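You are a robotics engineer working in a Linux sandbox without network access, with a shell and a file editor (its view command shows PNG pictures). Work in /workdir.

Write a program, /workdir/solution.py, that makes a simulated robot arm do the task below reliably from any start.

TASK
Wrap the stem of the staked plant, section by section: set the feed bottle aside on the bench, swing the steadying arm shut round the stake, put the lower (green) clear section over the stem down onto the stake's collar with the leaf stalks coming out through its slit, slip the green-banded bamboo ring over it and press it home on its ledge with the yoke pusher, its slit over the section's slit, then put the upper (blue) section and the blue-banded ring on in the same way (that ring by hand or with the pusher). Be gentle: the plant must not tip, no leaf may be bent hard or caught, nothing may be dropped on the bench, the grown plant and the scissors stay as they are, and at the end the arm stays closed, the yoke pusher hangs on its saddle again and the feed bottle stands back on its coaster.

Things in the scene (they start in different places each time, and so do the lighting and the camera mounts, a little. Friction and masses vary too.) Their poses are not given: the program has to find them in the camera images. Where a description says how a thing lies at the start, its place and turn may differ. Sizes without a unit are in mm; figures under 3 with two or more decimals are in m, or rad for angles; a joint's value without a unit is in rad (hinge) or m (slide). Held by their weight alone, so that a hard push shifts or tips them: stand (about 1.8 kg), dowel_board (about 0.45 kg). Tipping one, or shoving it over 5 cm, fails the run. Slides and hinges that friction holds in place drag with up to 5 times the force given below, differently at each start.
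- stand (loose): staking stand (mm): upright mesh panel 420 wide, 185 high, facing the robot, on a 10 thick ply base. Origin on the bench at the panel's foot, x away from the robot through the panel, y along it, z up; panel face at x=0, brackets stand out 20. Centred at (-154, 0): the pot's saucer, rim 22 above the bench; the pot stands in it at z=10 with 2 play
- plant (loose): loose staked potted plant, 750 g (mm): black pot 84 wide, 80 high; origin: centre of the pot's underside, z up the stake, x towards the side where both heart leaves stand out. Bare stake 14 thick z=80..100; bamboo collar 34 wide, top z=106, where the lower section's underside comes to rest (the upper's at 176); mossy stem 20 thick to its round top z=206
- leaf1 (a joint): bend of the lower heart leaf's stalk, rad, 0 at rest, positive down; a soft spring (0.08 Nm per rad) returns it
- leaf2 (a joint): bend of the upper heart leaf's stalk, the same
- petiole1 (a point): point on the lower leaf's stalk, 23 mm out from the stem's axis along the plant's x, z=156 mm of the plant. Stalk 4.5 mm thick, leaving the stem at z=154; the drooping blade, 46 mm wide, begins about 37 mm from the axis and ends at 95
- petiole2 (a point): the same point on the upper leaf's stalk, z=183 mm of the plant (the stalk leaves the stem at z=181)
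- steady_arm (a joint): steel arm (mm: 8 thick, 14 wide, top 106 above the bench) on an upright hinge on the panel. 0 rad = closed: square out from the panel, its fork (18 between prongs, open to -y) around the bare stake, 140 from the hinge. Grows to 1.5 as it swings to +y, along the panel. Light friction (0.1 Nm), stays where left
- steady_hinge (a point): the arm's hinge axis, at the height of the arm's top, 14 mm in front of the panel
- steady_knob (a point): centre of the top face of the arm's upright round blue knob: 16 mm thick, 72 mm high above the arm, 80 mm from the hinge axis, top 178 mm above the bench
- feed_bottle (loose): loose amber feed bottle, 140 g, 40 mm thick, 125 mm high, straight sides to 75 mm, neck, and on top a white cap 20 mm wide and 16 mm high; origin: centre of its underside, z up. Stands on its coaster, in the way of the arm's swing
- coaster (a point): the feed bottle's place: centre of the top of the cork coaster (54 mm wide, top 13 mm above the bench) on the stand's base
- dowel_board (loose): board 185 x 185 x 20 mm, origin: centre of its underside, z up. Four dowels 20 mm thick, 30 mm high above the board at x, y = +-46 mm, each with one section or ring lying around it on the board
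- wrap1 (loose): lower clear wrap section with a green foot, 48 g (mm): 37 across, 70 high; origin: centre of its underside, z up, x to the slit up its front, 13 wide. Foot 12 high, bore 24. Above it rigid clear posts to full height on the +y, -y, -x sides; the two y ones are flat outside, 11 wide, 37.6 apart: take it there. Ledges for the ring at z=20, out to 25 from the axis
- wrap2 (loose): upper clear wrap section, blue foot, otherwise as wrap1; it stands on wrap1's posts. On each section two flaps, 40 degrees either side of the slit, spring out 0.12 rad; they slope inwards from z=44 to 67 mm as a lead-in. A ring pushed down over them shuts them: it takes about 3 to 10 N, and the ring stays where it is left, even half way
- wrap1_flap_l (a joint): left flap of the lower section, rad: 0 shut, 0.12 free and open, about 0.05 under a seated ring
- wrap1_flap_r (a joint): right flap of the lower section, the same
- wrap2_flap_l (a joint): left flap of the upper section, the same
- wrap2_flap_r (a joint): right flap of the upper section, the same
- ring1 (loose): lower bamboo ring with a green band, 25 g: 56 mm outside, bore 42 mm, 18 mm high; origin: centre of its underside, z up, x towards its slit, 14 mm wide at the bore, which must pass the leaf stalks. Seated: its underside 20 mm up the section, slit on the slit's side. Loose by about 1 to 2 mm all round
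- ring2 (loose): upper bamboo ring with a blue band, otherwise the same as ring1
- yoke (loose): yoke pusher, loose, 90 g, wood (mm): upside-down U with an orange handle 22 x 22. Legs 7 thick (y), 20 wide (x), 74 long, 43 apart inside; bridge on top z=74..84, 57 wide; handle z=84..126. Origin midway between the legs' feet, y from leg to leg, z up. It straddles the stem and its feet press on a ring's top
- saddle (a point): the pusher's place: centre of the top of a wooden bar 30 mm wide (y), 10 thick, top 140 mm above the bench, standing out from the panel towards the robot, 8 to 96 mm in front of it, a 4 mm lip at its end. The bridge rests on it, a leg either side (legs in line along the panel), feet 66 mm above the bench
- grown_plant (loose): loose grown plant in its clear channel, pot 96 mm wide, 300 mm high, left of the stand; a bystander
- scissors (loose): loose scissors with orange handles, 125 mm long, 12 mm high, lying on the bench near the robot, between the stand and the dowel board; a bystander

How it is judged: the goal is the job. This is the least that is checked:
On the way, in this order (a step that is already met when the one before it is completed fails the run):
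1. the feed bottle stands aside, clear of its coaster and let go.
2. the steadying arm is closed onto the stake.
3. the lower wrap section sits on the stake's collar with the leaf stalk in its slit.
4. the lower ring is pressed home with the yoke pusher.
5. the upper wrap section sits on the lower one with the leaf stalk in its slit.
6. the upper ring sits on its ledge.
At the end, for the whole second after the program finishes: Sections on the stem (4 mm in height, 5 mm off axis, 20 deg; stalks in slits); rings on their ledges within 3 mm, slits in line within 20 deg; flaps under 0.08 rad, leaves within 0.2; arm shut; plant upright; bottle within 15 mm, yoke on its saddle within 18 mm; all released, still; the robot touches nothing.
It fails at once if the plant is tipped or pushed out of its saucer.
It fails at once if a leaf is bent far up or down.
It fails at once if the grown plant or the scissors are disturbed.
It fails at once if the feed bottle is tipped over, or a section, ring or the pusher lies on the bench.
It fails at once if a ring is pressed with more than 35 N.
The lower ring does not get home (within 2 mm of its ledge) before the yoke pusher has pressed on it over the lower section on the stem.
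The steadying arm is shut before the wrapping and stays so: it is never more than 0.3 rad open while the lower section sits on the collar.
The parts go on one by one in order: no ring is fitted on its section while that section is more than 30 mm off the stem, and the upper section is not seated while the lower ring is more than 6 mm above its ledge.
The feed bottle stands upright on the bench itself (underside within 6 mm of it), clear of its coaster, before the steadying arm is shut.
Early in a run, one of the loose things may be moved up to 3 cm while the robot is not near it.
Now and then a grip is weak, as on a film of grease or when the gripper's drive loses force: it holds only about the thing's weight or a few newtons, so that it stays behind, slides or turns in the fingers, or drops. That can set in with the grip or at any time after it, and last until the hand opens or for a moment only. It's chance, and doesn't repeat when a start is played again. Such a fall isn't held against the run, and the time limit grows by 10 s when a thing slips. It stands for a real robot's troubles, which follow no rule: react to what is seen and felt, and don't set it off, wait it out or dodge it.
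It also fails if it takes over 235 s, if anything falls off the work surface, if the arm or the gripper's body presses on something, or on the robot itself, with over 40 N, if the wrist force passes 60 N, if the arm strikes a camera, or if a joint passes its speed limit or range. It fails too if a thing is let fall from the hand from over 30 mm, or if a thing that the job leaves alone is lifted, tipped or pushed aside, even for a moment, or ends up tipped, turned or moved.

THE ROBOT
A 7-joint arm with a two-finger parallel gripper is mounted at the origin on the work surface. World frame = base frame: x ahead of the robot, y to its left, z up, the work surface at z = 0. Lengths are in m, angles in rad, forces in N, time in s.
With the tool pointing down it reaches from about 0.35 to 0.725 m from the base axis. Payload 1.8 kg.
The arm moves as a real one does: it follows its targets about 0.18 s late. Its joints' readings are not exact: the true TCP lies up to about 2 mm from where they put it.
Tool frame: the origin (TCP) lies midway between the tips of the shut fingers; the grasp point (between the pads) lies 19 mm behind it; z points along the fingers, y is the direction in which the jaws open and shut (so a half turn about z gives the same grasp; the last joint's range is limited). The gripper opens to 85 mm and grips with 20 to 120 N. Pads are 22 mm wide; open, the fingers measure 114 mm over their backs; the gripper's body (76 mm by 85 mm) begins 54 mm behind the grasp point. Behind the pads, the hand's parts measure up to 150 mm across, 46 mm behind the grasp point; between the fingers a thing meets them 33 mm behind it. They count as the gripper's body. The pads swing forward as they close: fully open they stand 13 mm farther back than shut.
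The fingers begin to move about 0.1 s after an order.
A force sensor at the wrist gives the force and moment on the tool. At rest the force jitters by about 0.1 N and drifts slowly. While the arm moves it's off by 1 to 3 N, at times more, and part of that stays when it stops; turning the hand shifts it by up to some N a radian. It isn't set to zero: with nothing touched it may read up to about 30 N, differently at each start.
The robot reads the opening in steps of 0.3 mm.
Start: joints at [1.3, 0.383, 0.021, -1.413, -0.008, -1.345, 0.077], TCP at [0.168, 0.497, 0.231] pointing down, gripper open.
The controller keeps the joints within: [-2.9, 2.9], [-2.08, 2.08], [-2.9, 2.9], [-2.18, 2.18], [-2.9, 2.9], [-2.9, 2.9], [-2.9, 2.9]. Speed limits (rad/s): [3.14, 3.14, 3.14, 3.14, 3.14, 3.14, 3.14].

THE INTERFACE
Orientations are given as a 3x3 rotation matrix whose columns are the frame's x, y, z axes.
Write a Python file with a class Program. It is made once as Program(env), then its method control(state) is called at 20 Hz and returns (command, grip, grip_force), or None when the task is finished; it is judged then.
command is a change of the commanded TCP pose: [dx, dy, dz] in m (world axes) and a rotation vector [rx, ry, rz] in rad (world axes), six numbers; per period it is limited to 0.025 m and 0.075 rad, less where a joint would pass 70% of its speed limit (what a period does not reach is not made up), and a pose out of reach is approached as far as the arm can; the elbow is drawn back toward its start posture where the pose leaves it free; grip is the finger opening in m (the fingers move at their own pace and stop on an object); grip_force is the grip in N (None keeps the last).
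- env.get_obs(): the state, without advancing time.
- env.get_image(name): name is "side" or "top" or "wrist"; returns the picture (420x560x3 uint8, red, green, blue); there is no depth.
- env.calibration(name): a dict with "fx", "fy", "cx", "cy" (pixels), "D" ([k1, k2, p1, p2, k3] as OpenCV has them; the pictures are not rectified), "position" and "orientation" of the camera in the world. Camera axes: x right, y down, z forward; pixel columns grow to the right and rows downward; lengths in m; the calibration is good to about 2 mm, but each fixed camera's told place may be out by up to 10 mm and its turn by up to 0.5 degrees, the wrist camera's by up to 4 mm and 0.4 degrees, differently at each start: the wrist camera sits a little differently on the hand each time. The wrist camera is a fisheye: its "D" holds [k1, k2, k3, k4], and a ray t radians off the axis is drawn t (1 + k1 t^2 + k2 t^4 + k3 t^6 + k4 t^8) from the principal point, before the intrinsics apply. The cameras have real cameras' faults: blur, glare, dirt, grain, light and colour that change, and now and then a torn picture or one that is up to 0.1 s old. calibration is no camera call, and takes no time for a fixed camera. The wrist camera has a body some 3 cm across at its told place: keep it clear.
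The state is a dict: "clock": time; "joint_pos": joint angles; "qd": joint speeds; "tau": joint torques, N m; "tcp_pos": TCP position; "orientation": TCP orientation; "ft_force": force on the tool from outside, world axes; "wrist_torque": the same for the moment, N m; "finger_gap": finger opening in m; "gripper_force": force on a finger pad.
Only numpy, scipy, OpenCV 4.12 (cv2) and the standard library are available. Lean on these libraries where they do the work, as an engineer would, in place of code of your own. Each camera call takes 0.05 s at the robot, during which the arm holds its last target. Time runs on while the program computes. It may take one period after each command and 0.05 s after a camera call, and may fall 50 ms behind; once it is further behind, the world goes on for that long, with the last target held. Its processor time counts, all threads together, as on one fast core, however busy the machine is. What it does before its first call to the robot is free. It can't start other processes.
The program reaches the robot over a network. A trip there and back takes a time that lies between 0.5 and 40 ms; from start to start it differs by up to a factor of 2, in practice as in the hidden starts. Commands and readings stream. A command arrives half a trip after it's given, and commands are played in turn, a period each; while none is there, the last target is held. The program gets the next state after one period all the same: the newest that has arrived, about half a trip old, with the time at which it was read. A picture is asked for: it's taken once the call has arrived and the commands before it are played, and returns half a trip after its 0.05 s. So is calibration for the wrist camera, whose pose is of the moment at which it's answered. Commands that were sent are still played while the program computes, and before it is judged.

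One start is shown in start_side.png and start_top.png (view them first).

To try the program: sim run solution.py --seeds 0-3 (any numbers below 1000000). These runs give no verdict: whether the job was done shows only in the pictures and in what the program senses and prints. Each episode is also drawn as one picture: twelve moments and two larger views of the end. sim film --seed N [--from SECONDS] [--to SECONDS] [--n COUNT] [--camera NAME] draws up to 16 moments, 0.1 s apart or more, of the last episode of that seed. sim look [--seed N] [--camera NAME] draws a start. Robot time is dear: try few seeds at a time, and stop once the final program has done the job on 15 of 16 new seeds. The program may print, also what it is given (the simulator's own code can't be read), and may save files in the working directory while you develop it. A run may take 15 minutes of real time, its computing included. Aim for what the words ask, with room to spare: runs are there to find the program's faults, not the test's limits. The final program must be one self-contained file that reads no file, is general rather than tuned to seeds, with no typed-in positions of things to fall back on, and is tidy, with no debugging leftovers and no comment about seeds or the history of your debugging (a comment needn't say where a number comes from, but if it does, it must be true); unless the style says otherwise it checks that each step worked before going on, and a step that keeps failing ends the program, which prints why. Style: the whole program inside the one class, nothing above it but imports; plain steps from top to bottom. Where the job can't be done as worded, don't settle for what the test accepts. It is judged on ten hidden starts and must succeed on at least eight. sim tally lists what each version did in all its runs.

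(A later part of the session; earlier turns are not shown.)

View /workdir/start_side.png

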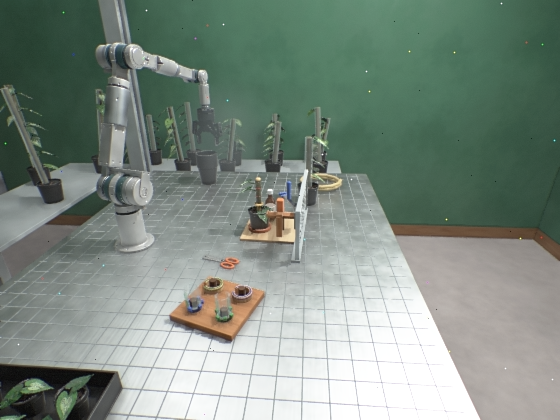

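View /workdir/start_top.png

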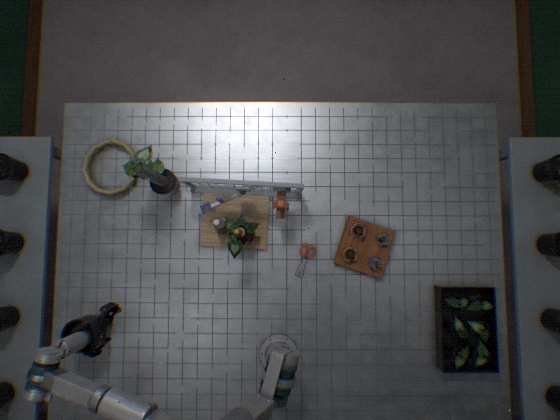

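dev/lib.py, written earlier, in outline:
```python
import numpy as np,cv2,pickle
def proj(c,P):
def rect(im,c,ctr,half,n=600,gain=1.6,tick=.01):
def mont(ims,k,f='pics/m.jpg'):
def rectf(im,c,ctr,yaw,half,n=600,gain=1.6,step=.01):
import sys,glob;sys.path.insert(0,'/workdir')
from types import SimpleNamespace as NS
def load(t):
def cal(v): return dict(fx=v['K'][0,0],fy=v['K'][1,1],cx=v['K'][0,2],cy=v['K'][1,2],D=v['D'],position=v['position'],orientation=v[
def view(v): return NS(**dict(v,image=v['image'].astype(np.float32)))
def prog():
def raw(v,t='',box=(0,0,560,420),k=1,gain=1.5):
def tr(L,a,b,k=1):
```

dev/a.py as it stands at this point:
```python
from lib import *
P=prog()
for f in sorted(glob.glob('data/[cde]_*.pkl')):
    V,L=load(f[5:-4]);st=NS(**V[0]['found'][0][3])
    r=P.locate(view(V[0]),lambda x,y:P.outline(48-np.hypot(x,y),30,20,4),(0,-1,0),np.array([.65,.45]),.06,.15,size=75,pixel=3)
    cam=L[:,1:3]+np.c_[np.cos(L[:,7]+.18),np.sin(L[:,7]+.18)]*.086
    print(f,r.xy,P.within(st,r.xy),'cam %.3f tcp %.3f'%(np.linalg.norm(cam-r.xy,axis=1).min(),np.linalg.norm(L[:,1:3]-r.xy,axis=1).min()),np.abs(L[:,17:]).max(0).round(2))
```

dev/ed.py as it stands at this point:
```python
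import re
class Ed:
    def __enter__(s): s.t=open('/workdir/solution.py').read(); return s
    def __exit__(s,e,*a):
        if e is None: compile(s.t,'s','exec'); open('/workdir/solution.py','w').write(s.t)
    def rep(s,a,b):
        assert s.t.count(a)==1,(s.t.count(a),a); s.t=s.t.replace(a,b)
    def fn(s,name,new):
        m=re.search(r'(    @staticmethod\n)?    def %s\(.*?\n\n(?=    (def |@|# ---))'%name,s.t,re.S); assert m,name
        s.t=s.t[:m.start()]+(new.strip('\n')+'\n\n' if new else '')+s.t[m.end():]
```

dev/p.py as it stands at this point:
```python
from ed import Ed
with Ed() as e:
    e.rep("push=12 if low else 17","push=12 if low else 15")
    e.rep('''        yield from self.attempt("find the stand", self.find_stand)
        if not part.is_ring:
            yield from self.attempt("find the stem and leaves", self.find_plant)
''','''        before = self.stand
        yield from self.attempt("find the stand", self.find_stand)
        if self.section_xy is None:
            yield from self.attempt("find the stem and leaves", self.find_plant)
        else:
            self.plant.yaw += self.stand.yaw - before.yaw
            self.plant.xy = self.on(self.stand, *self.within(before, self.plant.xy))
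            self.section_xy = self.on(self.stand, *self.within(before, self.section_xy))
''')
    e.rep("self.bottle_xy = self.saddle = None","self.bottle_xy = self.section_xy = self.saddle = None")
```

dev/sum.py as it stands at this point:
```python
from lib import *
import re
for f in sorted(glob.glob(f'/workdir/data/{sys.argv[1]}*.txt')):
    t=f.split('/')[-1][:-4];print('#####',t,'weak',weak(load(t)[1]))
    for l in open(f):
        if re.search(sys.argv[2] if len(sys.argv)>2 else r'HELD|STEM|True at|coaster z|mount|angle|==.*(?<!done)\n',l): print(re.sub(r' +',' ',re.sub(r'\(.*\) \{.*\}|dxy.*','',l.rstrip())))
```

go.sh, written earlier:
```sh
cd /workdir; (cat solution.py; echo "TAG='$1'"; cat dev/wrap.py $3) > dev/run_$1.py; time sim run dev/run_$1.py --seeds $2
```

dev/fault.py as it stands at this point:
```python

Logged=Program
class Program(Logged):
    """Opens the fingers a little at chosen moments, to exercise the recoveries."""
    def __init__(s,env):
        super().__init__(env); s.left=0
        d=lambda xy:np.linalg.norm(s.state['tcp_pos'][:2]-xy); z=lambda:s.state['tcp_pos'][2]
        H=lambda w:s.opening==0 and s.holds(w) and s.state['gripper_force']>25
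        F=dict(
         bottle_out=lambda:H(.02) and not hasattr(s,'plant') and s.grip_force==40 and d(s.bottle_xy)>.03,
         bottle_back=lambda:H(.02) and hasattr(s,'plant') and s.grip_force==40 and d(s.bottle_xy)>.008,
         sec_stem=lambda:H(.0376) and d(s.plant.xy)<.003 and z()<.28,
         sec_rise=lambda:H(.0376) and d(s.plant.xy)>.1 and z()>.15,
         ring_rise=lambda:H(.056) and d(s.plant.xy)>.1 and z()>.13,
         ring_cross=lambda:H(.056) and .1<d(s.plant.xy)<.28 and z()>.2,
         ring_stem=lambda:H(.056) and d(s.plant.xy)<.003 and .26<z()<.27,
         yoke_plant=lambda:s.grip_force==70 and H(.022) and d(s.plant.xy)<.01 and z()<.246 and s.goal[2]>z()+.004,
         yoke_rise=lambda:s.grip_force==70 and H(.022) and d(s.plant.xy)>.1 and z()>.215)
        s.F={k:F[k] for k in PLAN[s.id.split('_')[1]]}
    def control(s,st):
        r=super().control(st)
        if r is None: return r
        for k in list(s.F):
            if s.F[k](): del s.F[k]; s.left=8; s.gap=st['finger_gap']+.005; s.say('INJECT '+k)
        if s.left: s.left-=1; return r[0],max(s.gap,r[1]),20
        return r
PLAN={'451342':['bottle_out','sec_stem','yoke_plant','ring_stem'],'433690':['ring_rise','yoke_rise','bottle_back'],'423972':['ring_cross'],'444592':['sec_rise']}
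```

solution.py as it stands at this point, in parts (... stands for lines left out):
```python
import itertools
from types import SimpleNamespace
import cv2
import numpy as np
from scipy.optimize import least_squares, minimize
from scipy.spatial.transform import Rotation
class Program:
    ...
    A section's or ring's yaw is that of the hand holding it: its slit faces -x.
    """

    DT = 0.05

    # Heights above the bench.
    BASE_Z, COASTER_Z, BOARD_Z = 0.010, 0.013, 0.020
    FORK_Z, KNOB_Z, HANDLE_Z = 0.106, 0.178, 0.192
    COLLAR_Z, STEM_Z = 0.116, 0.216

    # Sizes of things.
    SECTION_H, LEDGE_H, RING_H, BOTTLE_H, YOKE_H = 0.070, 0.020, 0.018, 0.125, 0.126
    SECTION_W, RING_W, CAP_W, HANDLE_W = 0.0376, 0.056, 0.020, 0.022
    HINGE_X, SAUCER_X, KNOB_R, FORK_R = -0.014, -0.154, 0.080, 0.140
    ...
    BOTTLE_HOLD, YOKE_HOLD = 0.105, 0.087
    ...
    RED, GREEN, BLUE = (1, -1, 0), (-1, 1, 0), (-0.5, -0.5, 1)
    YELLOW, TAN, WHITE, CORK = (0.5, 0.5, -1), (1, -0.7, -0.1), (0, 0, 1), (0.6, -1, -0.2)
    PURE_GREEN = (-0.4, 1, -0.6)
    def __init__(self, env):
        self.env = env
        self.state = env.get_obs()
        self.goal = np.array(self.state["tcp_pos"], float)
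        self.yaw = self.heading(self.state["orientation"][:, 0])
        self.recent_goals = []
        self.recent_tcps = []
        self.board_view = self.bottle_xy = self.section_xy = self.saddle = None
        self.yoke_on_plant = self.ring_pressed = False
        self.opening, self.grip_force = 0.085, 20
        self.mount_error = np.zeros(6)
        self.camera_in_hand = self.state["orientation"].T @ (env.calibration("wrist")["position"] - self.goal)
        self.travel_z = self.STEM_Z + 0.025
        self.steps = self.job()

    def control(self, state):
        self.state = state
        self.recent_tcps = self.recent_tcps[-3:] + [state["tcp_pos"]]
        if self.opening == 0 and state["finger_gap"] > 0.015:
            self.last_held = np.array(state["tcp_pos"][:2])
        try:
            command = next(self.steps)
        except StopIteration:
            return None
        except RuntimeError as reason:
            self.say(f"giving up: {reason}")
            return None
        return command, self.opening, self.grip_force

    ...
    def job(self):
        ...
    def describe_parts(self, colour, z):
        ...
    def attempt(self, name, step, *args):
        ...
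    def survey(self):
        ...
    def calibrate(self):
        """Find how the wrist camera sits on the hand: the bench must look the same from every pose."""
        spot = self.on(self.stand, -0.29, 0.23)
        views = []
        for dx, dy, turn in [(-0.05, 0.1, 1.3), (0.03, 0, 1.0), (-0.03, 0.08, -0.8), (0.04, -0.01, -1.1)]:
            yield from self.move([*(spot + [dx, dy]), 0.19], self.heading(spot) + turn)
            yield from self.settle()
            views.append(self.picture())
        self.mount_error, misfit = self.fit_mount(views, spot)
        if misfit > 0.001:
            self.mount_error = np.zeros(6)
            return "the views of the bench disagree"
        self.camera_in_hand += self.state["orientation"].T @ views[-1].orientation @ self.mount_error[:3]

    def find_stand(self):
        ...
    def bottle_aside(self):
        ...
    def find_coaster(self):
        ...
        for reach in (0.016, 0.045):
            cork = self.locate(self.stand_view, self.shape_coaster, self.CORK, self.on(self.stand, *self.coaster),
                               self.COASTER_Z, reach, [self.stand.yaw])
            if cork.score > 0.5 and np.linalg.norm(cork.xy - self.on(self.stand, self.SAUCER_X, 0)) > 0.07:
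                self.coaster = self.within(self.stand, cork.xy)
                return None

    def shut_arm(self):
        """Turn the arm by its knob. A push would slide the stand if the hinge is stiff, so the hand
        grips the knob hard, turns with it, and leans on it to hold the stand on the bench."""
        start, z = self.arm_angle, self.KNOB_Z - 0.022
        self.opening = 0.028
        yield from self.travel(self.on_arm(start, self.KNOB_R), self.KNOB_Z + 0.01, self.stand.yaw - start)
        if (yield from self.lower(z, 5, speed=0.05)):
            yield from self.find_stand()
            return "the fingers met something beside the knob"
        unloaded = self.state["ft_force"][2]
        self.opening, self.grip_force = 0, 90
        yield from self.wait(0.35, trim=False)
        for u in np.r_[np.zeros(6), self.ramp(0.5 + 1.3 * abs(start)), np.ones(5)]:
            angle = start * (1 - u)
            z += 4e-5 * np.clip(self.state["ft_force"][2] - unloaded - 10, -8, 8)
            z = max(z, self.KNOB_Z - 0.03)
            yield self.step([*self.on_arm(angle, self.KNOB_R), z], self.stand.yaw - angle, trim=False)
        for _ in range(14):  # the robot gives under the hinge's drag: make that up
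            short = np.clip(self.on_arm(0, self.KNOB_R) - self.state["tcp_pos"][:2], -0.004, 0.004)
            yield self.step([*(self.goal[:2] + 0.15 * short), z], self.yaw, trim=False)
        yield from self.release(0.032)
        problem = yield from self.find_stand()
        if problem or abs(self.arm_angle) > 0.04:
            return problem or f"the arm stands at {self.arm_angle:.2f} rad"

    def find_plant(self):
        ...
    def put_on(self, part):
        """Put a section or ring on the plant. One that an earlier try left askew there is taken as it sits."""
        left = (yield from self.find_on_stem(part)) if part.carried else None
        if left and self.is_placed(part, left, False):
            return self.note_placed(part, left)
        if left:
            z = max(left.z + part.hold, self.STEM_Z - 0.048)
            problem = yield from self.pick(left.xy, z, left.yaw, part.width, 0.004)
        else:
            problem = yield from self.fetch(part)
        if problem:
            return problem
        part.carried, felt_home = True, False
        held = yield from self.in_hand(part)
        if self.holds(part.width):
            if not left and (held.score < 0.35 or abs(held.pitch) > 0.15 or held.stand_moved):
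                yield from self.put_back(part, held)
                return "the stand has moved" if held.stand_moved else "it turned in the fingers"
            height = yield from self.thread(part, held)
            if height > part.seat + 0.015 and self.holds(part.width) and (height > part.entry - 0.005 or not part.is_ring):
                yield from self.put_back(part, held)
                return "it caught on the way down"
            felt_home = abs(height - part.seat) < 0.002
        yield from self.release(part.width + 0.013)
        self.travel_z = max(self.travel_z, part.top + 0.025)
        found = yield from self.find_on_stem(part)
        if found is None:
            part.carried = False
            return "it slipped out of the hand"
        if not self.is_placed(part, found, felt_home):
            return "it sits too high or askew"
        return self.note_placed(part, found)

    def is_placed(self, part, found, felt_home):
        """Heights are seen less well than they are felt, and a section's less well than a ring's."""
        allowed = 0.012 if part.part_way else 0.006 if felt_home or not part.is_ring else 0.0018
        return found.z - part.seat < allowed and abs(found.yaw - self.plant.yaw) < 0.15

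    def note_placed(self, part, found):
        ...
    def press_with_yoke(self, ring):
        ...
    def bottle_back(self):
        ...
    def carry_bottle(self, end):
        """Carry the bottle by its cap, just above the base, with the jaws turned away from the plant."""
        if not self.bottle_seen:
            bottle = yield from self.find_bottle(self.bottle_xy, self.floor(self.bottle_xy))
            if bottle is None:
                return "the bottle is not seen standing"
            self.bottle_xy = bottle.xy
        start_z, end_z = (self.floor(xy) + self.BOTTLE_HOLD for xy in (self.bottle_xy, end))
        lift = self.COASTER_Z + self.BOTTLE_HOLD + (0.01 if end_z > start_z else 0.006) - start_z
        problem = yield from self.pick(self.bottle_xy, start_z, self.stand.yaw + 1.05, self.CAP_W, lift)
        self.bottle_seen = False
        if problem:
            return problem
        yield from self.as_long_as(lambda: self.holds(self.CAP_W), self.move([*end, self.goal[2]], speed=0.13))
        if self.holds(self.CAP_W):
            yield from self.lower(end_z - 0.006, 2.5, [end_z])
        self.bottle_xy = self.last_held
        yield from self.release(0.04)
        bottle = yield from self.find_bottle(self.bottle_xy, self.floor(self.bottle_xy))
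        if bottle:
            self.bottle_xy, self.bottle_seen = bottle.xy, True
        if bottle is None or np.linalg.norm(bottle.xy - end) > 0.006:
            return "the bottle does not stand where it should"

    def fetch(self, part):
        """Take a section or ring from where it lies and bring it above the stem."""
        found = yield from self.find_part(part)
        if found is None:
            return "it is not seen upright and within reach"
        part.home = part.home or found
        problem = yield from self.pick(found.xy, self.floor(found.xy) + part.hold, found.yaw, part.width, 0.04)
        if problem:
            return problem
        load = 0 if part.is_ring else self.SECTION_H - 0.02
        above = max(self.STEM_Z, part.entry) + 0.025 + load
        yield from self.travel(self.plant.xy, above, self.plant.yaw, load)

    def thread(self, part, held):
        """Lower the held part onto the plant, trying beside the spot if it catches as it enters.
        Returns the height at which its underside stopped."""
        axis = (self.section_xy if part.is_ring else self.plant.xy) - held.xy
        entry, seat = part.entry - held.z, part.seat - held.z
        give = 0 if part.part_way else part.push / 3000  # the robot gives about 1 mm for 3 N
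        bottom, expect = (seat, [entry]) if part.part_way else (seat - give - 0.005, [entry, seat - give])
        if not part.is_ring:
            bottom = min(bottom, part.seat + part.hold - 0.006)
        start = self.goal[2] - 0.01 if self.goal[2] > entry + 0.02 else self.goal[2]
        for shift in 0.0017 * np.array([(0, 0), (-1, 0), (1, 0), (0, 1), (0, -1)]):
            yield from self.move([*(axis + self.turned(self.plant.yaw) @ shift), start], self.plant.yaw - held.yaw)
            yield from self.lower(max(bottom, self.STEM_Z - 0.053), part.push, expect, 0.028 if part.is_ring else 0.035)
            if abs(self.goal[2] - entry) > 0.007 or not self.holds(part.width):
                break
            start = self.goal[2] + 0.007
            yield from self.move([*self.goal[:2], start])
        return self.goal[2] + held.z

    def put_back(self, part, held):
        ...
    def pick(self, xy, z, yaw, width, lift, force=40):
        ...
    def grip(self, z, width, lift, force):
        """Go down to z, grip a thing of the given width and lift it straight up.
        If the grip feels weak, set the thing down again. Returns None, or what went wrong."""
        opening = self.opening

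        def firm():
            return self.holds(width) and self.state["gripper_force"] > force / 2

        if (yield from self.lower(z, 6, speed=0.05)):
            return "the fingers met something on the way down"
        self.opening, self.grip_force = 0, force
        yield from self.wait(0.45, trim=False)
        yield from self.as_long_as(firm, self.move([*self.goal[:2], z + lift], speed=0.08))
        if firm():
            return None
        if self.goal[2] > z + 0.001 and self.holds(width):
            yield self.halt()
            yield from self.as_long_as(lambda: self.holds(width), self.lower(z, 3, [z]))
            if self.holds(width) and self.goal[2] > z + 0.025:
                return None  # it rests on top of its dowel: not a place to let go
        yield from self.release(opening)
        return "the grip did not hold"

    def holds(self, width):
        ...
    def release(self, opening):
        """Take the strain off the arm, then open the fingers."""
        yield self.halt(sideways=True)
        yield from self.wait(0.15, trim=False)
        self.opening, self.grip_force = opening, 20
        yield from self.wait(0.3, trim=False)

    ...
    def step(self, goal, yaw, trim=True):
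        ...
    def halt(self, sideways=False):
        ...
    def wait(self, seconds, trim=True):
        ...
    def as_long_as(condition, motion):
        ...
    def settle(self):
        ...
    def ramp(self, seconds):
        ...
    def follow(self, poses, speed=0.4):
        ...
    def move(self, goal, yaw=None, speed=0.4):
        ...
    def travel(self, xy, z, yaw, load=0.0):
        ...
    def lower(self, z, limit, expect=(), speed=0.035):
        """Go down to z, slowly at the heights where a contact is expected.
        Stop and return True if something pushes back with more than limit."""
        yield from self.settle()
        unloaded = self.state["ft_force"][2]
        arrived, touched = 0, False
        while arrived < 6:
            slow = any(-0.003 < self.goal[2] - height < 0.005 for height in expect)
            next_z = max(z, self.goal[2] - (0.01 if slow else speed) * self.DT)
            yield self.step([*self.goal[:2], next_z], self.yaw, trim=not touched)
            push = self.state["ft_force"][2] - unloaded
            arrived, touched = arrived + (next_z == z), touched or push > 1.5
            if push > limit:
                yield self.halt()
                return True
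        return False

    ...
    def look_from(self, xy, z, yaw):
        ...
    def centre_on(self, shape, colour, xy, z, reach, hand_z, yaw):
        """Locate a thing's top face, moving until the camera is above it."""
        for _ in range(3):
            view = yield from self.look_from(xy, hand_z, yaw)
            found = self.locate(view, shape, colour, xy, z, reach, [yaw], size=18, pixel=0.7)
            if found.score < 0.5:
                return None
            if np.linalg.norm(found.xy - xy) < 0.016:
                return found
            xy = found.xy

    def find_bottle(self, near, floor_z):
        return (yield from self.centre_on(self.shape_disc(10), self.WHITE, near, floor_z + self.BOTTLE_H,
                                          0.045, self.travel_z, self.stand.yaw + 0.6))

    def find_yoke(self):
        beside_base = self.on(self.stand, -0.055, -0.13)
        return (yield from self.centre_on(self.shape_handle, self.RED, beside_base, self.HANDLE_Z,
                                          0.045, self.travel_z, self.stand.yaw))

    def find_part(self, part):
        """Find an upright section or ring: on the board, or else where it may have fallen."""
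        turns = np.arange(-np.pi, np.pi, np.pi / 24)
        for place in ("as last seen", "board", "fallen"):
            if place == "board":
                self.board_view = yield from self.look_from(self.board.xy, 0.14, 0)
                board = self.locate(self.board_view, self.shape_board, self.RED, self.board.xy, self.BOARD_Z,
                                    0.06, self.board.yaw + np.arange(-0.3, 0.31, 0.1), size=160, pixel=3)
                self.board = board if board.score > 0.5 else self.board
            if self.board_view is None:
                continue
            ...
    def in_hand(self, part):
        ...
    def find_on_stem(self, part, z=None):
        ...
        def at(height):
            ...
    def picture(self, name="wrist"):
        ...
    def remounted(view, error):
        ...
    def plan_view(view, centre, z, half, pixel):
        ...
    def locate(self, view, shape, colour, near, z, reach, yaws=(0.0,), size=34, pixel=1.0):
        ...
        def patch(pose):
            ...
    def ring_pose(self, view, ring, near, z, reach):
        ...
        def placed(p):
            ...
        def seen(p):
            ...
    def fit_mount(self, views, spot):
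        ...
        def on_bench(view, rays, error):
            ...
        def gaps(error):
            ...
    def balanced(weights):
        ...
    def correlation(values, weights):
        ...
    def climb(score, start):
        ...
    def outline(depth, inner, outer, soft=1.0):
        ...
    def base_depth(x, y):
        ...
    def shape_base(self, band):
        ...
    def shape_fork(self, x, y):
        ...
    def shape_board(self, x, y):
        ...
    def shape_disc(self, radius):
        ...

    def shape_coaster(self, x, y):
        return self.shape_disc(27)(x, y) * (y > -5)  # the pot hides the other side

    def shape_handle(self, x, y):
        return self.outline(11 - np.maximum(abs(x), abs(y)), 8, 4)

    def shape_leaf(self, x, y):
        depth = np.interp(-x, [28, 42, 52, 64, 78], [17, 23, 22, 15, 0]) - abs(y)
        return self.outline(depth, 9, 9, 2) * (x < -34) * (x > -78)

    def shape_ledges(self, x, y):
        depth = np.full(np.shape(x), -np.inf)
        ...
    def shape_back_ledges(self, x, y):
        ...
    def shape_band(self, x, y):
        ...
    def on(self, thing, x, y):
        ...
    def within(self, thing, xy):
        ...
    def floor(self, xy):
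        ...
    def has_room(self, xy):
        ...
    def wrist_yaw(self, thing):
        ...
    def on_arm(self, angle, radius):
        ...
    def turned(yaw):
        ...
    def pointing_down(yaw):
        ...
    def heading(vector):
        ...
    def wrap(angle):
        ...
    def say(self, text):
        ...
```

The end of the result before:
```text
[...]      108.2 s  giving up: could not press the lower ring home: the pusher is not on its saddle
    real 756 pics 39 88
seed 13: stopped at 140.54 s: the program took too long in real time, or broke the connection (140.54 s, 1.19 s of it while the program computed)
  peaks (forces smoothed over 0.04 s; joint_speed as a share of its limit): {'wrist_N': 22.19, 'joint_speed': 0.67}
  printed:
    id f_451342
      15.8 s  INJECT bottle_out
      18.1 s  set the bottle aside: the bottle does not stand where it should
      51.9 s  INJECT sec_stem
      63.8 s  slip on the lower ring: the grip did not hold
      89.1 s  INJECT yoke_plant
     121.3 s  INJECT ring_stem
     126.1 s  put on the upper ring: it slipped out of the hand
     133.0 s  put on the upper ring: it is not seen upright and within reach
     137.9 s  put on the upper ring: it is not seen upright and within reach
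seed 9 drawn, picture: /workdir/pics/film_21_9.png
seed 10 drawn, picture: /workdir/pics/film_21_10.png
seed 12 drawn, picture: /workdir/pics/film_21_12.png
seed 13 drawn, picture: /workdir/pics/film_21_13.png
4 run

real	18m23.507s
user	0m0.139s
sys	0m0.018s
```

```bash
cd /workdir; cat >> dev/lib.py <<'E'
def near(V,t): return V[int(np.argmin([abs(v['state']['clock']-t) for v in V]))]
def txt(t,a,b):
    for l in open(glob.glob(f'/workdir/data/{t}*.txt')[0]):
        if a<=float(l[:6])<=b and 'pic ' not in l: print(' '.join(l.split())[:150])
    print()
E
cat > dev/a.py <<'E'
from lib import *
B=(130,20,430,320);ims=[]
V,L=load('f_433');ims+=[raw(near(V,t),t,B,4/3,1.2) for t in (92.6,101.7)];txt('f_433',63,72);txt('f_433',86,102)
V,L=load('f_451');ims+=[raw(near(V,t),t,B,4/3,1.2) for t in (125.5,131)];txt('f_451',15,26);txt('f_451',51,60);txt('f_451',88,98);txt('f_451',120,134);print(weak(L))
V,L=load('f_444');ims+=[raw(near(V,t),t,B,4/3,1.2) for t in (52,)];txt('f_444',48,66)
V,L=load('f_423');ims+=[raw(near(V,t),t,B,4/3,1.2) for t in (73,76)];txt('f_423',66,84)
V,L=load('d_431');ims+=[raw(V[2],'5',(70,0,490,420),400/420,1.2)]
mont(ims,4)
E
python3 dev/a.py
```

View /workdir/pics/m.jpg

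```text
63.9 STEM None
63.9 == slip on the lower ring: it slipped out of the hand
63.9 locate shape_band z 0.038 [ 446.57 -235.26] d [-40.66 51.66] yaw 0.628 score 0.91
67.0 locate shape_band z 0.038 [ 439.49 -243.73] d [-7.08 -8.47] yaw 0.724 score 0.92
68.5 locate shape_band z 0.038 [ 438.8 -242.94] d [-0.69 0.79] yaw 0.727 score 0.91
68.5 locate shape_band z 0.038 [ 438.85 -242.92] d [0.05 0.02] yaw 0.725 score 0.91
68.5 ring [ 438.62 -243.12] z 19.8 yaw 0.724 pitch 0.020 score 0.98
71.2 lower to 22.0 (6,) {'speed': 0.05} False at [ 438.34 -243.51 22.7 ] dxy [0. 0.]

86.9 == INJECT yoke_rise
90.6 locate shape_handle z 0.192 [552.16 -52.41] d [-27.28 -2.4 ] yaw -0.072 score 0.70
91.5 locate shape_handle z 0.192 [597.55 -56.41] d [45.39 -3.99] yaw -0.078 score 0.71
92.6 locate shape_handle z 0.192 [556.01 -53.29] d [-41.55 3.12] yaw -0.093 score 0.75
92.6 == press the lower ring home: the pusher does not hang in its place
93.7 locate shape_handle z 0.192 [552.28 -52.16] d [-27.16 -2.15] yaw -0.078 score 0.68
94.6 locate shape_handle z 0.192 [546.62 -52.42] d [-5.66 -0.26] yaw -0.068 score 0.73
97.2 lower to 153.0 (6,) {'speed': 0.05} False at [546.4 -52.53 153.49] dxy [0. 0.]
98.2 == press the lower ring home: the grip did not hold
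99.7 locate shape_handle z 0.192 [552.29 -52.17] d [-27.15 -2.16] yaw -0.080 score 0.68
100.6 locate shape_handle z 0.192 [598.33 -56.24] d [46.03 -4.06] yaw -0.078 score 0.73
101.7 locate shape_handle z 0.192 [556.36 -53.42] d [-41.96 2.82] yaw -0.084 score 0.74
101.7 == press the lower ring home: the pusher is not on its saddle

15.8 == INJECT bottle_out
18.1 locate <lambda> z 0.135 [477.54 150.29] d [2.61 1.98] yaw 0.558 score 0.93
18.1 == set the bottle aside: the bottle does not stand where it should
21.1 lower to 115.0 (6,) {'speed': 0.05} False at [477.36 150.19 115.41] dxy [0. 0.]
24.2 lower to 99.0 (2.5, [0.105]) {} True at [409.2 186.34 104.73] dxy [0. 0.]

51.2 locate shape_back_ledges z 0.257 [502.79 31.25] d [ 0.15 -0.56] yaw -0.505 score 0.86
51.2 locate <lambda> z 0.178 [561.42 27.52] d [ 0.31 -0.86] yaw 0.024 score 0.86
51.2 HELD [0. 0.] z -53.0 yaw -0.002 pitch 0.000 score 0.86
51.9 == INJECT sec_stem
54.7 lower to 163.0 (3, [np.float64(0.263), np.float64(0.16799999999999998)], 0.035) {} True at [501.39 31.35 214.86] dxy [0. 0.]
56.9 STEM [-1.84 -0.07] z 116.0 yaw 0.063 score 0.78
56.9 == put on the lower section: done
56.9 locate shape_band z 0.038 [ 396.13 -201.43] d [-58.84 28.18] yaw 0.556 score 0.91
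59.6 locate shape_band z 0.038 [ 395.99 -201.4 ] d [-0.14 0.03] yaw 0.564 score 0.92
59.6 locate shape_band z 0.038 [ 395.98 -201.38] d [-0.01 0.02] yaw 0.570 score 0.92
59.6 ring [ 395.77 -201.6 ] z 20.8 yaw 0.556 pitch 0.024 score 0.99

89.0 lower to 229.0 (18, [0.236], 0.022) {} True at [499.65 31.4 240.44] dxy [0. 0.]
89.1 == INJECT yoke_plant
93.7 lower to 145.0 (3, [0.153], 0.05) {} True at [ 581.05 -109.68 168.73] dxy [0. 0.]
95.7 locate shape_handle z 0.192 [ 579.31 -108.18] d [-14.59 -3.57] yaw -0.076 score 0.85
97.2 STEM [ 0.13 -2.08] z 134.4 yaw 0.000 score 0.94
97.2 == press the lower ring home: done
97.2 locate shape_ledges z 0.040 [ 515.01 -256.51] d [ 60.04 -26.91] yaw 0.465 score 0.77

120.7 locate shape_band z 0.295 [501.34 30.63] d [-0.29 -0.55] yaw -0.511 score 0.81
120.7 ring [500.9 30.77] z 275.7 yaw -0.503 pitch 0.008 score 0.95
120.7 locate <lambda> z 0.178 [561.14 28.37] d [ 0.02 -0.01] yaw 0.062 score 0.87
120.7 HELD [-0.44 -0.71] z -2.0 yaw 0.000 pitch 0.008 score 0.95
121.3 == INJECT ring_stem
124.2 lower to 198.0 (15, [np.float64(0.256), np.float64(0.20299999999999999)], 0.028) {} True at [504.72 29.52 217.15] dxy [0. 0.]
126.1 STEM None
126.1 == put on the upper ring: it slipped out of the hand
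126.1 locate shape_band z 0.038 [ 427.57 -288.58] d [-27.4 -58.98] yaw -0.540 score 0.94
129.2 locate shape_band z 0.038 [ 444.47 -305.84] d [ 16.9 -17.25] yaw -2.545 score 0.13
130.7 locate shape_board z 0.020 [ 454.85 -229.18] d [-0.13 0.42] yaw 0.366 score 0.96
130.7 locate shape_band z 0.038 [ 342.39 -250.71] d [-112.45 -21.52] yaw -0.766 score 0.24
133.0 locate shape_band z 0.018 [387.46 -87.8 ] d [-114.94 -118.65] yaw 0.758 score 0.28
133.0 == put on the upper ring: it is not seen upright and within reach
133.0 locate shape_band z 0.038 [ 342.39 -250.71] d [-112.45 -21.52] yaw -0.766 score 0.24

[(15.9, 16.1), (52.0, 54.8), (62.8, 63.5), (89.3, 89.7), (90.1, 93.6), (93.8, 93.9), (121.4, 124.4)]
49.1 STEM None
49.1 == put on the lower section: it slipped out of the hand
49.1 locate shape_ledges z 0.040 [ 443.97 -434.2 ] d [-38.69 -51.78] yaw 1.152 score 0.82
53.0 locate shape_ledges z 0.040 [ 440.8 -433.99] d [-3.16 0.22] yaw 1.179 score 0.88
55.8 lower to 73.0 (6,) {'speed': 0.05} False at [ 440.72 -433.77 74.07] dxy [0. 0.]
60.0 locate shape_back_ledges z 0.257 [552.36 4.07] d [1.31 0.27] yaw 0.464 score 0.86
60.0 locate <lambda> z 0.178 [610.95 7.73] d [ 0.67 -0.06] yaw 0.085 score 0.84
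60.0 HELD [0. 0.] z -53.0 yaw 0.008 pitch 0.000 score 0.86
65.1 lower to 163.0 (3, [np.float64(0.263), np.float64(0.16799999999999998)], 0.035) {} True at [551.14 3.63 169.35] dxy [0. 0.]

66.6 STEM None
66.6 == slip on the lower ring: it slipped out of the hand
66.6 locate shape_band z 0.038 [ 406.43 -320.37] d [-59.23 26.04] yaw 0.580 score 0.90
70.2 locate shape_band z 0.038 [ 393.75 -339.82] d [-12.68 -19.46] yaw -2.102 score 0.32
72.1 locate shape_board z 0.020 [ 465.62 -345.69] d [-0.04 0.72] yaw 0.356 score 0.94
72.1 locate shape_band z 0.038 [ 493.86 -281.16] d [28.24 64.54] yaw 2.811 score 0.35
74.8 locate shape_band z 0.018 [465.95 -35.43] d [ -35.39 -120.43] yaw 0.606 score 0.83
76.7 locate shape_band z 0.018 [464.68 -35.37] d [-1.28 0.06] yaw 0.628 score 0.87
76.7 locate shape_band z 0.018 [464.73 -35.29] d [0.05 0.08] yaw 0.617 score 0.87
76.7 ring [464.92 -35.27] z 0.1 yaw 0.606 pitch 0.002 score 0.93
79.9 lower to 2.0 (6,) {'speed': 0.05} False at [464.45 -35.4 2.05] dxy [0. 0.]
83.2 locate shape_band z 0.256 [506.19 101.23] d [ 1.58 -0.07] yaw 0.209 score 0.86
83.2 ring [506.08 101.15] z 237.5 yaw 0.194 pitch 0.008 score 0.95
83.2 locate <lambda> z 0.178 [564.11 97.59] d [0.28 0.07] yaw 0.042 score 0.87
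83.2 HELD [ 1.4 -0.49] z -2.0 yaw 0.000 pitch 0.008 score 0.95
```

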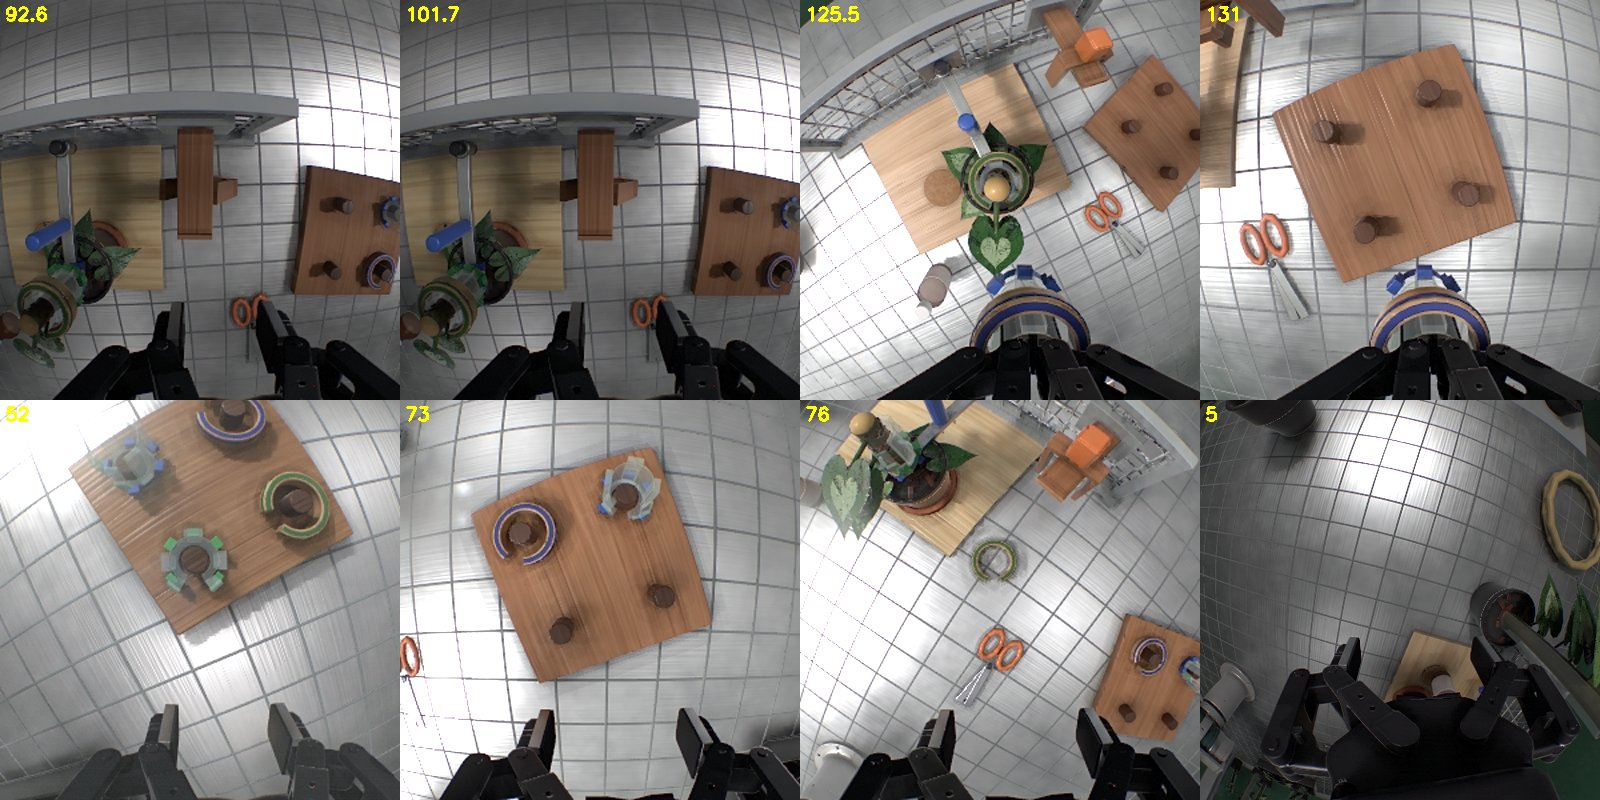

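```bash
cd /workdir; cat > dev/a.py <<'E'
from lib import *
P=prog();np.set_printoptions(precision=1)
for f in sorted(glob.glob('data/[def]_*.pkl')):
    V,L=load(f[5:-4]);i=np.flatnonzero((L[:,15]>80)&(L[:,14]<.015))[0]
    while L[i-1,16]==0:i-=1
    o=[]
    for v in V:
        for n,c,z,r in v.get('found',[]):
            if n=='shape_handle': o.append('%.2f/%.2f'%(r['score'],P.locate(view(v),lambda x,y:P.shape_handle(x,y)*(abs(y)<8),c,r['xy'],z,0,[r['yaw']],size=18,pixel=.7).score if 0 else P.locate(view(v),lambda x,y:P.shape_handle(x,y)*(abs(y)<6),(1,-.3,-1.3),r['xy'],z,0,[r['yaw']],size=18,pixel=.7).score))
    print(f[5:-4],(L[i+7:i+62:5,10]-L[i-1,10]),o)
E
python3 dev/a.py
```

```text
d_410510 [ 5.1  8.5  9.2  8.9  9.1  9.7 10.8  9.8 10.2 10.1 10. ] ['0.86/0.89', '0.86/0.89']
d_421201 [ 3.4  8.9 10.6 10.2 10.7  9.4  9.7  9.9 10.3  9.9  9.8] ['0.84/0.74', '0.83/0.64']
d_431200 [ 4.4  8.4  9.5  8.7  9.  10.1 10.4  9.9 10.3 10.7 10.8] ['0.87/0.89', '0.87/0.87']
e_423972 [ 3.8  8.2  9.2  9.7  9.8 10.  10.1  9.8 10.6 10.2 10.2] ['0.82/0.85', '0.84/0.86']
e_427555 [ 3.8  8.6  9.5  9.5 10.  10.2  9.7  9.3 10.3 10.6  9.9] ['0.84/0.74', '0.82/0.84']
e_433690 [ 4.4  8.4  9.2  9.1  9.5  9.1 10.2  9.7 10.1 10.3  9.8] ['0.82/0.90', '0.83/0.79']
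e_438485 [ 4.9 10.2 11.4 11.2 10.7 10.3 10.3 10.3 10.5 10.6 10.9] ['0.83/0.79', '0.82/0.81']
e_444592 [ 4.7  9.4 10.2 10.1 10.4 11.1  9.8 10.  10.8 10.3 10.3] ['0.88/0.90', '0.87/0.87']
e_451342 [ 3.8  8.4  9.4  9.4 10.5  9.7  9.8 10.1  9.2  9.8 10.4] ['0.85/0.92', '0.86/0.92']
f_423972 [ 4.3  8.7  9.7 10.1 10.2 10.6 10.1 10.8 10.8 10.5 10.3] ['0.82/0.87', '0.84/0.87']
f_433690 [ 4.3  8.5  9.5  9.7  9.6  9.5 10.6 10.  10.4 10.2 10.2] ['0.84/0.92', '0.70/0.59', '0.71/0.56', '0.75/0.58', '0.68/0.59', '0.73/0.58', '0.68/0.59', '0.73/0.55', '0.74/0.59', '0.73/0.59', '0.68/0.54', '0.74/0.59', '0.74/0.59', '0.72/0.55', '0.70/0.60']
f_444592 [ 4.6  9.3 10.1  9.5  9.8 10.9  9.6  9.9 10.3 10.  10. ] ['0.87/0.89', '0.88/0.87']
f_451342 [ 4.4  8.5  9.5  9.3 10.4  9.1  9.7 10.5  9.9 10.2  9.8] ['0.86/0.91', '0.85/0.89']
```

```bash
cd /workdir; cat > dev/p.py <<'E'
from ed import Ed
with Ed() as e:
    e.rep('''        if self.opening == 0 and state["finger_gap"] > 0.015:
            self.last_held = np.array(state["tcp_pos"][:2])
''','''        self.watch_grip()
''')
    e.rep("        self.opening, self.grip_force = 0.085, 20\n","        self.opening, self.grip_force, self.held_width = 0.085, 20, None\n")
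    e.fn('holds','''
    def watch_grip(self):
        """Note where the held thing was last felt. If it has slipped out, open before the fingers shut on anything else."""
        if not self.holds():
            return
        if self.state["finger_gap"] > self.held_width - 0.005:
            self.last_held = np.array(self.state["tcp_pos"][:2])
        else:
            self.opening, self.held_width = self.held_width + 0.013, None

    def holds(self):
        return self.held_width is not None
''')
    e.rep("return self.holds(width) and self.state[\"gripper_force\"] > force / 2","return self.holds() and self.state[\"finger_gap\"] < width + 0.002 and self.state[\"gripper_force\"] > force / 2")
    e.rep("self.opening, self.grip_force = 0, force\n","self.opening, self.grip_force, self.held_width = 0, force, width\n")
    e.rep("self.opening, self.grip_force = opening, 20\n","self.opening, self.grip_force, self.held_width = opening, 20, None\n")
    e.rep("yield from self.as_long_as(lambda: self.holds(width), self.lower(z, 3, [z]))","yield from self.lower(z, 3, [z])")
    e.rep("lambda: self.holds(self.CAP_W)","self.holds")
    import re
    e.t=re.sub(r'self\.holds\([\w.]+\)','self.holds()',e.t)
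    e.rep('''        Stop and return True if something pushes back with more than limit."""
        yield from self.settle()
''','''        Stop and return True if something pushes back with more than limit. Stop too if the load is lost."""
        loaded = self.holds()
        yield from self.settle()
''')
    e.rep("while arrived < 6:","while arrived < 6 and self.holds() == loaded:")
    e.rep('''            yield from self.lower(max(bottom,''','''            if self.holds():
                yield from self.lower(max(bottom,''')
    e.rep('''        spot = self.on(self.stand, -0.29, 0.23)
''','''        spot = self.turned(-0.32) @ self.start_xy * 0.88  # on the way from the start pose to the work
''')
    e.rep("        self.recent_goals = []\n","        self.start_xy = self.goal[:2].copy()\n        self.recent_goals = []\n")
    e.fn('shut_arm','''
    def shut_arm(self):
        self.opening = 0.028
        yield from self.travel(self.on_arm(self.arm_angle, self.KNOB_R), self.KNOB_Z + 0.01, self.stand.yaw - self.arm_angle)
        blocked = yield from self.lower(self.KNOB_Z - 0.022, 5, speed=0.05)
        if not blocked:
            yield from self.turn_knob()
        yield from self.release(0.032)
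        problem = yield from self.find_stand()
        if problem or abs(self.arm_angle) > 0.035:
            return problem or f"the arm stands at {self.arm_angle:.2f} rad"
''')
    e.rep('''    def fetch(self''','''    def turn_knob(self):
        """A push on the knob would slide the stand if the hinge is stiff, so grip it hard, turn with it,
        and lean on it with 10 N to hold the stand on the bench. Stop if the grip won't bear that."""
        unloaded, z = self.state["ft_force"][2], self.goal[2]
        self.opening, self.grip_force = 0, 90
        yield from self.wait(0.35, trim=False)
        for done in np.r_[np.zeros(6), self.ramp(0.5 + 1.3 * abs(self.arm_angle)), np.ones(5)]:
            lean = self.state["ft_force"][2] - unloaded
            if done > 0.05 and (lean < 4 or self.state["gripper_force"] < 30):
                return
            angle = self.arm_angle * (1 - done)
            z += 4e-5 * np.clip(lean - 10, -8, 8)
            yield self.step([*self.on_arm(angle, self.KNOB_R), z], self.stand.yaw - angle, trim=False)
        for _ in range(14):  # the robot gives under the hinge's drag: make that up
            short = np.clip(self.on_arm(0, self.KNOB_R) - self.state["tcp_pos"][:2], -0.004, 0.004)
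            yield self.step([*(self.goal[:2] + 0.15 * short), z], self.yaw, trim=False)

    def fetch(self''')
    e.fn('find_yoke','''
    def find_yoke(self):
        """The pusher on its saddle. The bridge standing out either side tells it from the bare saddle."""
        beside_base = self.on(self.stand, -0.055, -0.13)
        yoke = yield from self.centre_on(self.shape_handle, self.RED, beside_base, self.HANDLE_Z,
                                         0.045, self.travel_z, self.stand.yaw)
        if yoke is None:
            return None
        bridge = self.locate(yoke.view, self.shape_bridge, self.RED, yoke.xy, self.BRIDGE_Z, 0.004, [yoke.yaw])
        return yoke if bridge.score > 0.45 else None
''')
    e.rep("< 0.016:\n                return found","< 0.016:\n                found.view = view\n                return found")
    e.rep("FORK_Z, KNOB_Z, HANDLE_Z = 0.106, 0.178, 0.192","FORK_Z, KNOB_Z, BRIDGE_Z, HANDLE_Z = 0.106, 0.178, 0.150, 0.192")
    e.rep('''    def shape_leaf(''','''    def shape_bridge(self, x, y):
        return self.outline(np.minimum(10 - abs(x), 28.5 - abs(y)), 8, 5) * (abs(y) > 20)

    def shape_leaf(''')
E
python3 dev/p.py; cat > dev/a.py <<'E'
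from lib import *
P=prog()
for f in sorted(glob.glob('data/[def]_*.pkl')):
    V,L=load(f[5:-4]);print(f,[round(P.locate(view(v),P.shape_bridge,c,r['xy'],.15,.004,[r['yaw']]).score,2) for v in V for n,c,z,r in v.get('found',[]) if n=='shape_handle'])
E
python3 dev/a.py
python3 - <<'E'
t=open('/workdir/dev/fault.py').read()
t=t.replace("s.holds(w) and","abs(s.state['finger_gap']-w)<.003 and").replace("s.left=8;","s.left=26 if k=='yoke_plant' else 8;")
t=t[:t.index('PLAN={')]+'''    def in_hand(s,part):
        r=yield from super().in_hand(part)
        if s.id.endswith('433690') and not hasattr(s,'f1'): s.f1=1; r.stand_moved=True; s.say('INJECT moved')
        if s.id.endswith('433690') and part.is_ring and not hasattr(s,'f2'): s.f2=1; r.xy=r.xy+[0,.0035]; s.say('INJECT offset')
        return r
    def press_with_yoke(s,ring):
        if s.id.endswith('433690'): raise RuntimeError('test over')
        return (yield from super().press_with_yoke(ring))
    def bottle_back(s): raise RuntimeError('test over')
PLAN={'451342':['yoke_plant','ring_stem'],'433690':[]}
'''
open('/workdir/dev/fault.py','w').write(t)
E
bash dev/go.sh g 12,13 dev/fault.py;python3 dev/sum.py g_
```

```text
data/d_410510.pkl [0.79, 0.77]
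data/d_421201.pkl [0.77, 0.73]
data/d_431200.pkl [0.72, 0.75]
data/e_423972.pkl [0.91, 0.93]
data/e_427555.pkl [0.94, 0.95]
data/e_433690.pkl [0.88, 0.91]
data/e_438485.pkl [0.94, 0.94]
data/e_444592.pkl [0.89, 0.88]
data/e_451342.pkl [0.78, 0.77]
data/f_423972.pkl [0.92, 0.92]
data/f_433690.pkl [0.88, 0.46, 0.37, 0.59, 0.46, 0.45, 0.46, 0.42, 0.59, 0.45, 0.36, 0.59, 0.46, 0.37, 0.58]
data/f_444592.pkl [0.88, 0.89]
data/f_451342.pkl [0.77, 0.79]
seed 12: ran (106.52 s, 0.72 s of it while the program computed)
  peaks (forces smoothed over 0.04 s; joint_speed as a share of its limit): {'wrist_N': 13.79, 'joint_speed': 0.66}
  printed:
    id g_433690
      46.2 s  INJECT moved
      58.7 s  put on the lower section: the stand has moved
      67.4 s  put on the lower section: the grip did not hold
      72.8 s  put on the lower section: the grip did not hold
      97.0 s  INJECT offset
     105.1 s  giving up: test over
    real 773 pics 29 61
seed 13: stopped at 131.22 s: the program took too long in real time, or broke the connection (131.22 s, 0.98 s of it while the program computed)
  peaks (forces smoothed over 0.04 s; joint_speed as a share of its limit): {'wrist_N': 21.07, 'joint_speed': 0.69}
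  printed:
    id g_451342
      78.9 s  INJECT yoke_plant
      82.9 s  press the lower ring home: the pusher stayed on the plant
     122.8 s  INJECT ring_stem
     125.1 s  put on the upper ring: it sits too high or askew
     129.8 s  put on the upper ring: the grip did not hold
seed 12 drawn, picture: /workdir/pics/film_23_12.png
seed 13 drawn, picture: /workdir/pics/film_23_13.png
2 run
##### g_433690 weak [(66.4, 67.1), (71.8, 72.5)]
 8.6 mount [ 0.49 2.87 2.27 4.22 3.83 -4.43] 0.3236972769532498
 10.6 angle 1.1271985024005389
 18.5 lower to 99.0 True at [401.74 244.57 104.6 ] 
 22.4 angle 1.125582477350977
 22.4 locate shape_coaster z 0.013 [513.99 165.45] d [-1.24 -1.14] yaw -0.057 score 0.81
 31.7 angle 0.01144859669442777
 46.2 HELD [0. 0.] z -53.0 yaw -0.007 pitch 0.000 score 0.87
 46.2 == INJECT moved
 51.5 lower to 70.0 True at [ 487.69 -286.81 73.26] 
 54.8 angle 0.01102703749871381
 58.7 == put on the lower section: the stand has moved
 67.4 == put on the lower section: the grip did not hold
 72.8 == put on the lower section: the grip did not hold
 81.0 HELD [0. 0.] z -53.0 yaw -0.002 pitch 0.000 score 0.87
 86.0 lower to 163.0 True at [489.99 86.6 169.26] 
 87.8 STEM [ 0.95 -0.53] z 116.0 yaw 0.001 score 0.88
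 97.0 HELD [ 0.23 -0.04] z -2.0 yaw 0.000 pitch 0.001 score 0.88
 97.0 == INJECT offset
 100.2 lower to 170.0 True at [493.79 86.14 186.74] 
 105.1 STEM [-2.6 -2.07] z 165.9 yaw -0.035 score 0.96
 105.1 == giving up: test over
##### g_451342 weak [(79.1, 80.4), (123.0, 123.4)]
 8.6 mount [-1.11 0.27 0.96 -2.94 -2.41 -3.79] 0.34660693230270656
 10.8 angle 1.1546823225621976
 18.5 lower to 99.0 True at [410.98 186.25 104.56] 
 22.4 angle 1.155036939729042
 22.4 locate shape_coaster z 0.013 [524.51 109.84] d [ 3.35 -10.97] yaw -0.012 score 0.85
 31.9 angle 0.017700859620369602
 45.7 HELD [0. 0.] z -53.0 yaw -0.002 pitch 0.000 score 0.87
 50.6 lower to 163.0 True at [501.65 32.15 169.59] 
 52.5 STEM [ 0.6 -0.55] z 116.0 yaw 0.006 score 0.76
 61.6 HELD [0.12 0.24] z -2.0 yaw 0.000 pitch 0.006 score 0.94
 67.3 STEM [-0.89 -0.51] z 167.3 yaw -0.035 score 0.98
 78.8 lower to 229.0 True at [502.17 33.11 240.44] 
 78.9 == INJECT yoke_plant
 82.9 == press the lower ring home: the pusher stayed on the plant
 90.6 lower to 229.0 True at [502.56 33.66 245.34] 
 95.3 lower to 145.0 True at [ 581.01 -107.42 157.62] 
 98.7 STEM [ 0.64 -2.09] z 135.2 yaw -0.035 score 0.93
 107.6 HELD [0. 0.] z -40.0 yaw 0.001 pitch 0.000 score 0.83
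 111.1 lower to 220.0 True at [501.64 31.81 226.12] 
 112.9 STEM [ 0.88 -0.68] z 186.0 yaw -0.004 score 0.88
 122.3 HELD [-0.57 0.1 ] z -2.0 yaw 0.000 pitch 0.010 score 0.95
 122.8 == INJECT ring_stem
 125.1 STEM [-2.81 -2.05] z 241.3 yaw 0.209 score 0.92
 125.1 == put on the upper ring: it sits too high or askew
 125.7 STEM [-2.24 -2.33] z 240.9 yaw 0.209 score 0.91

real	18m27.348s
user	0m0.135s
sys	0m0.033s
```

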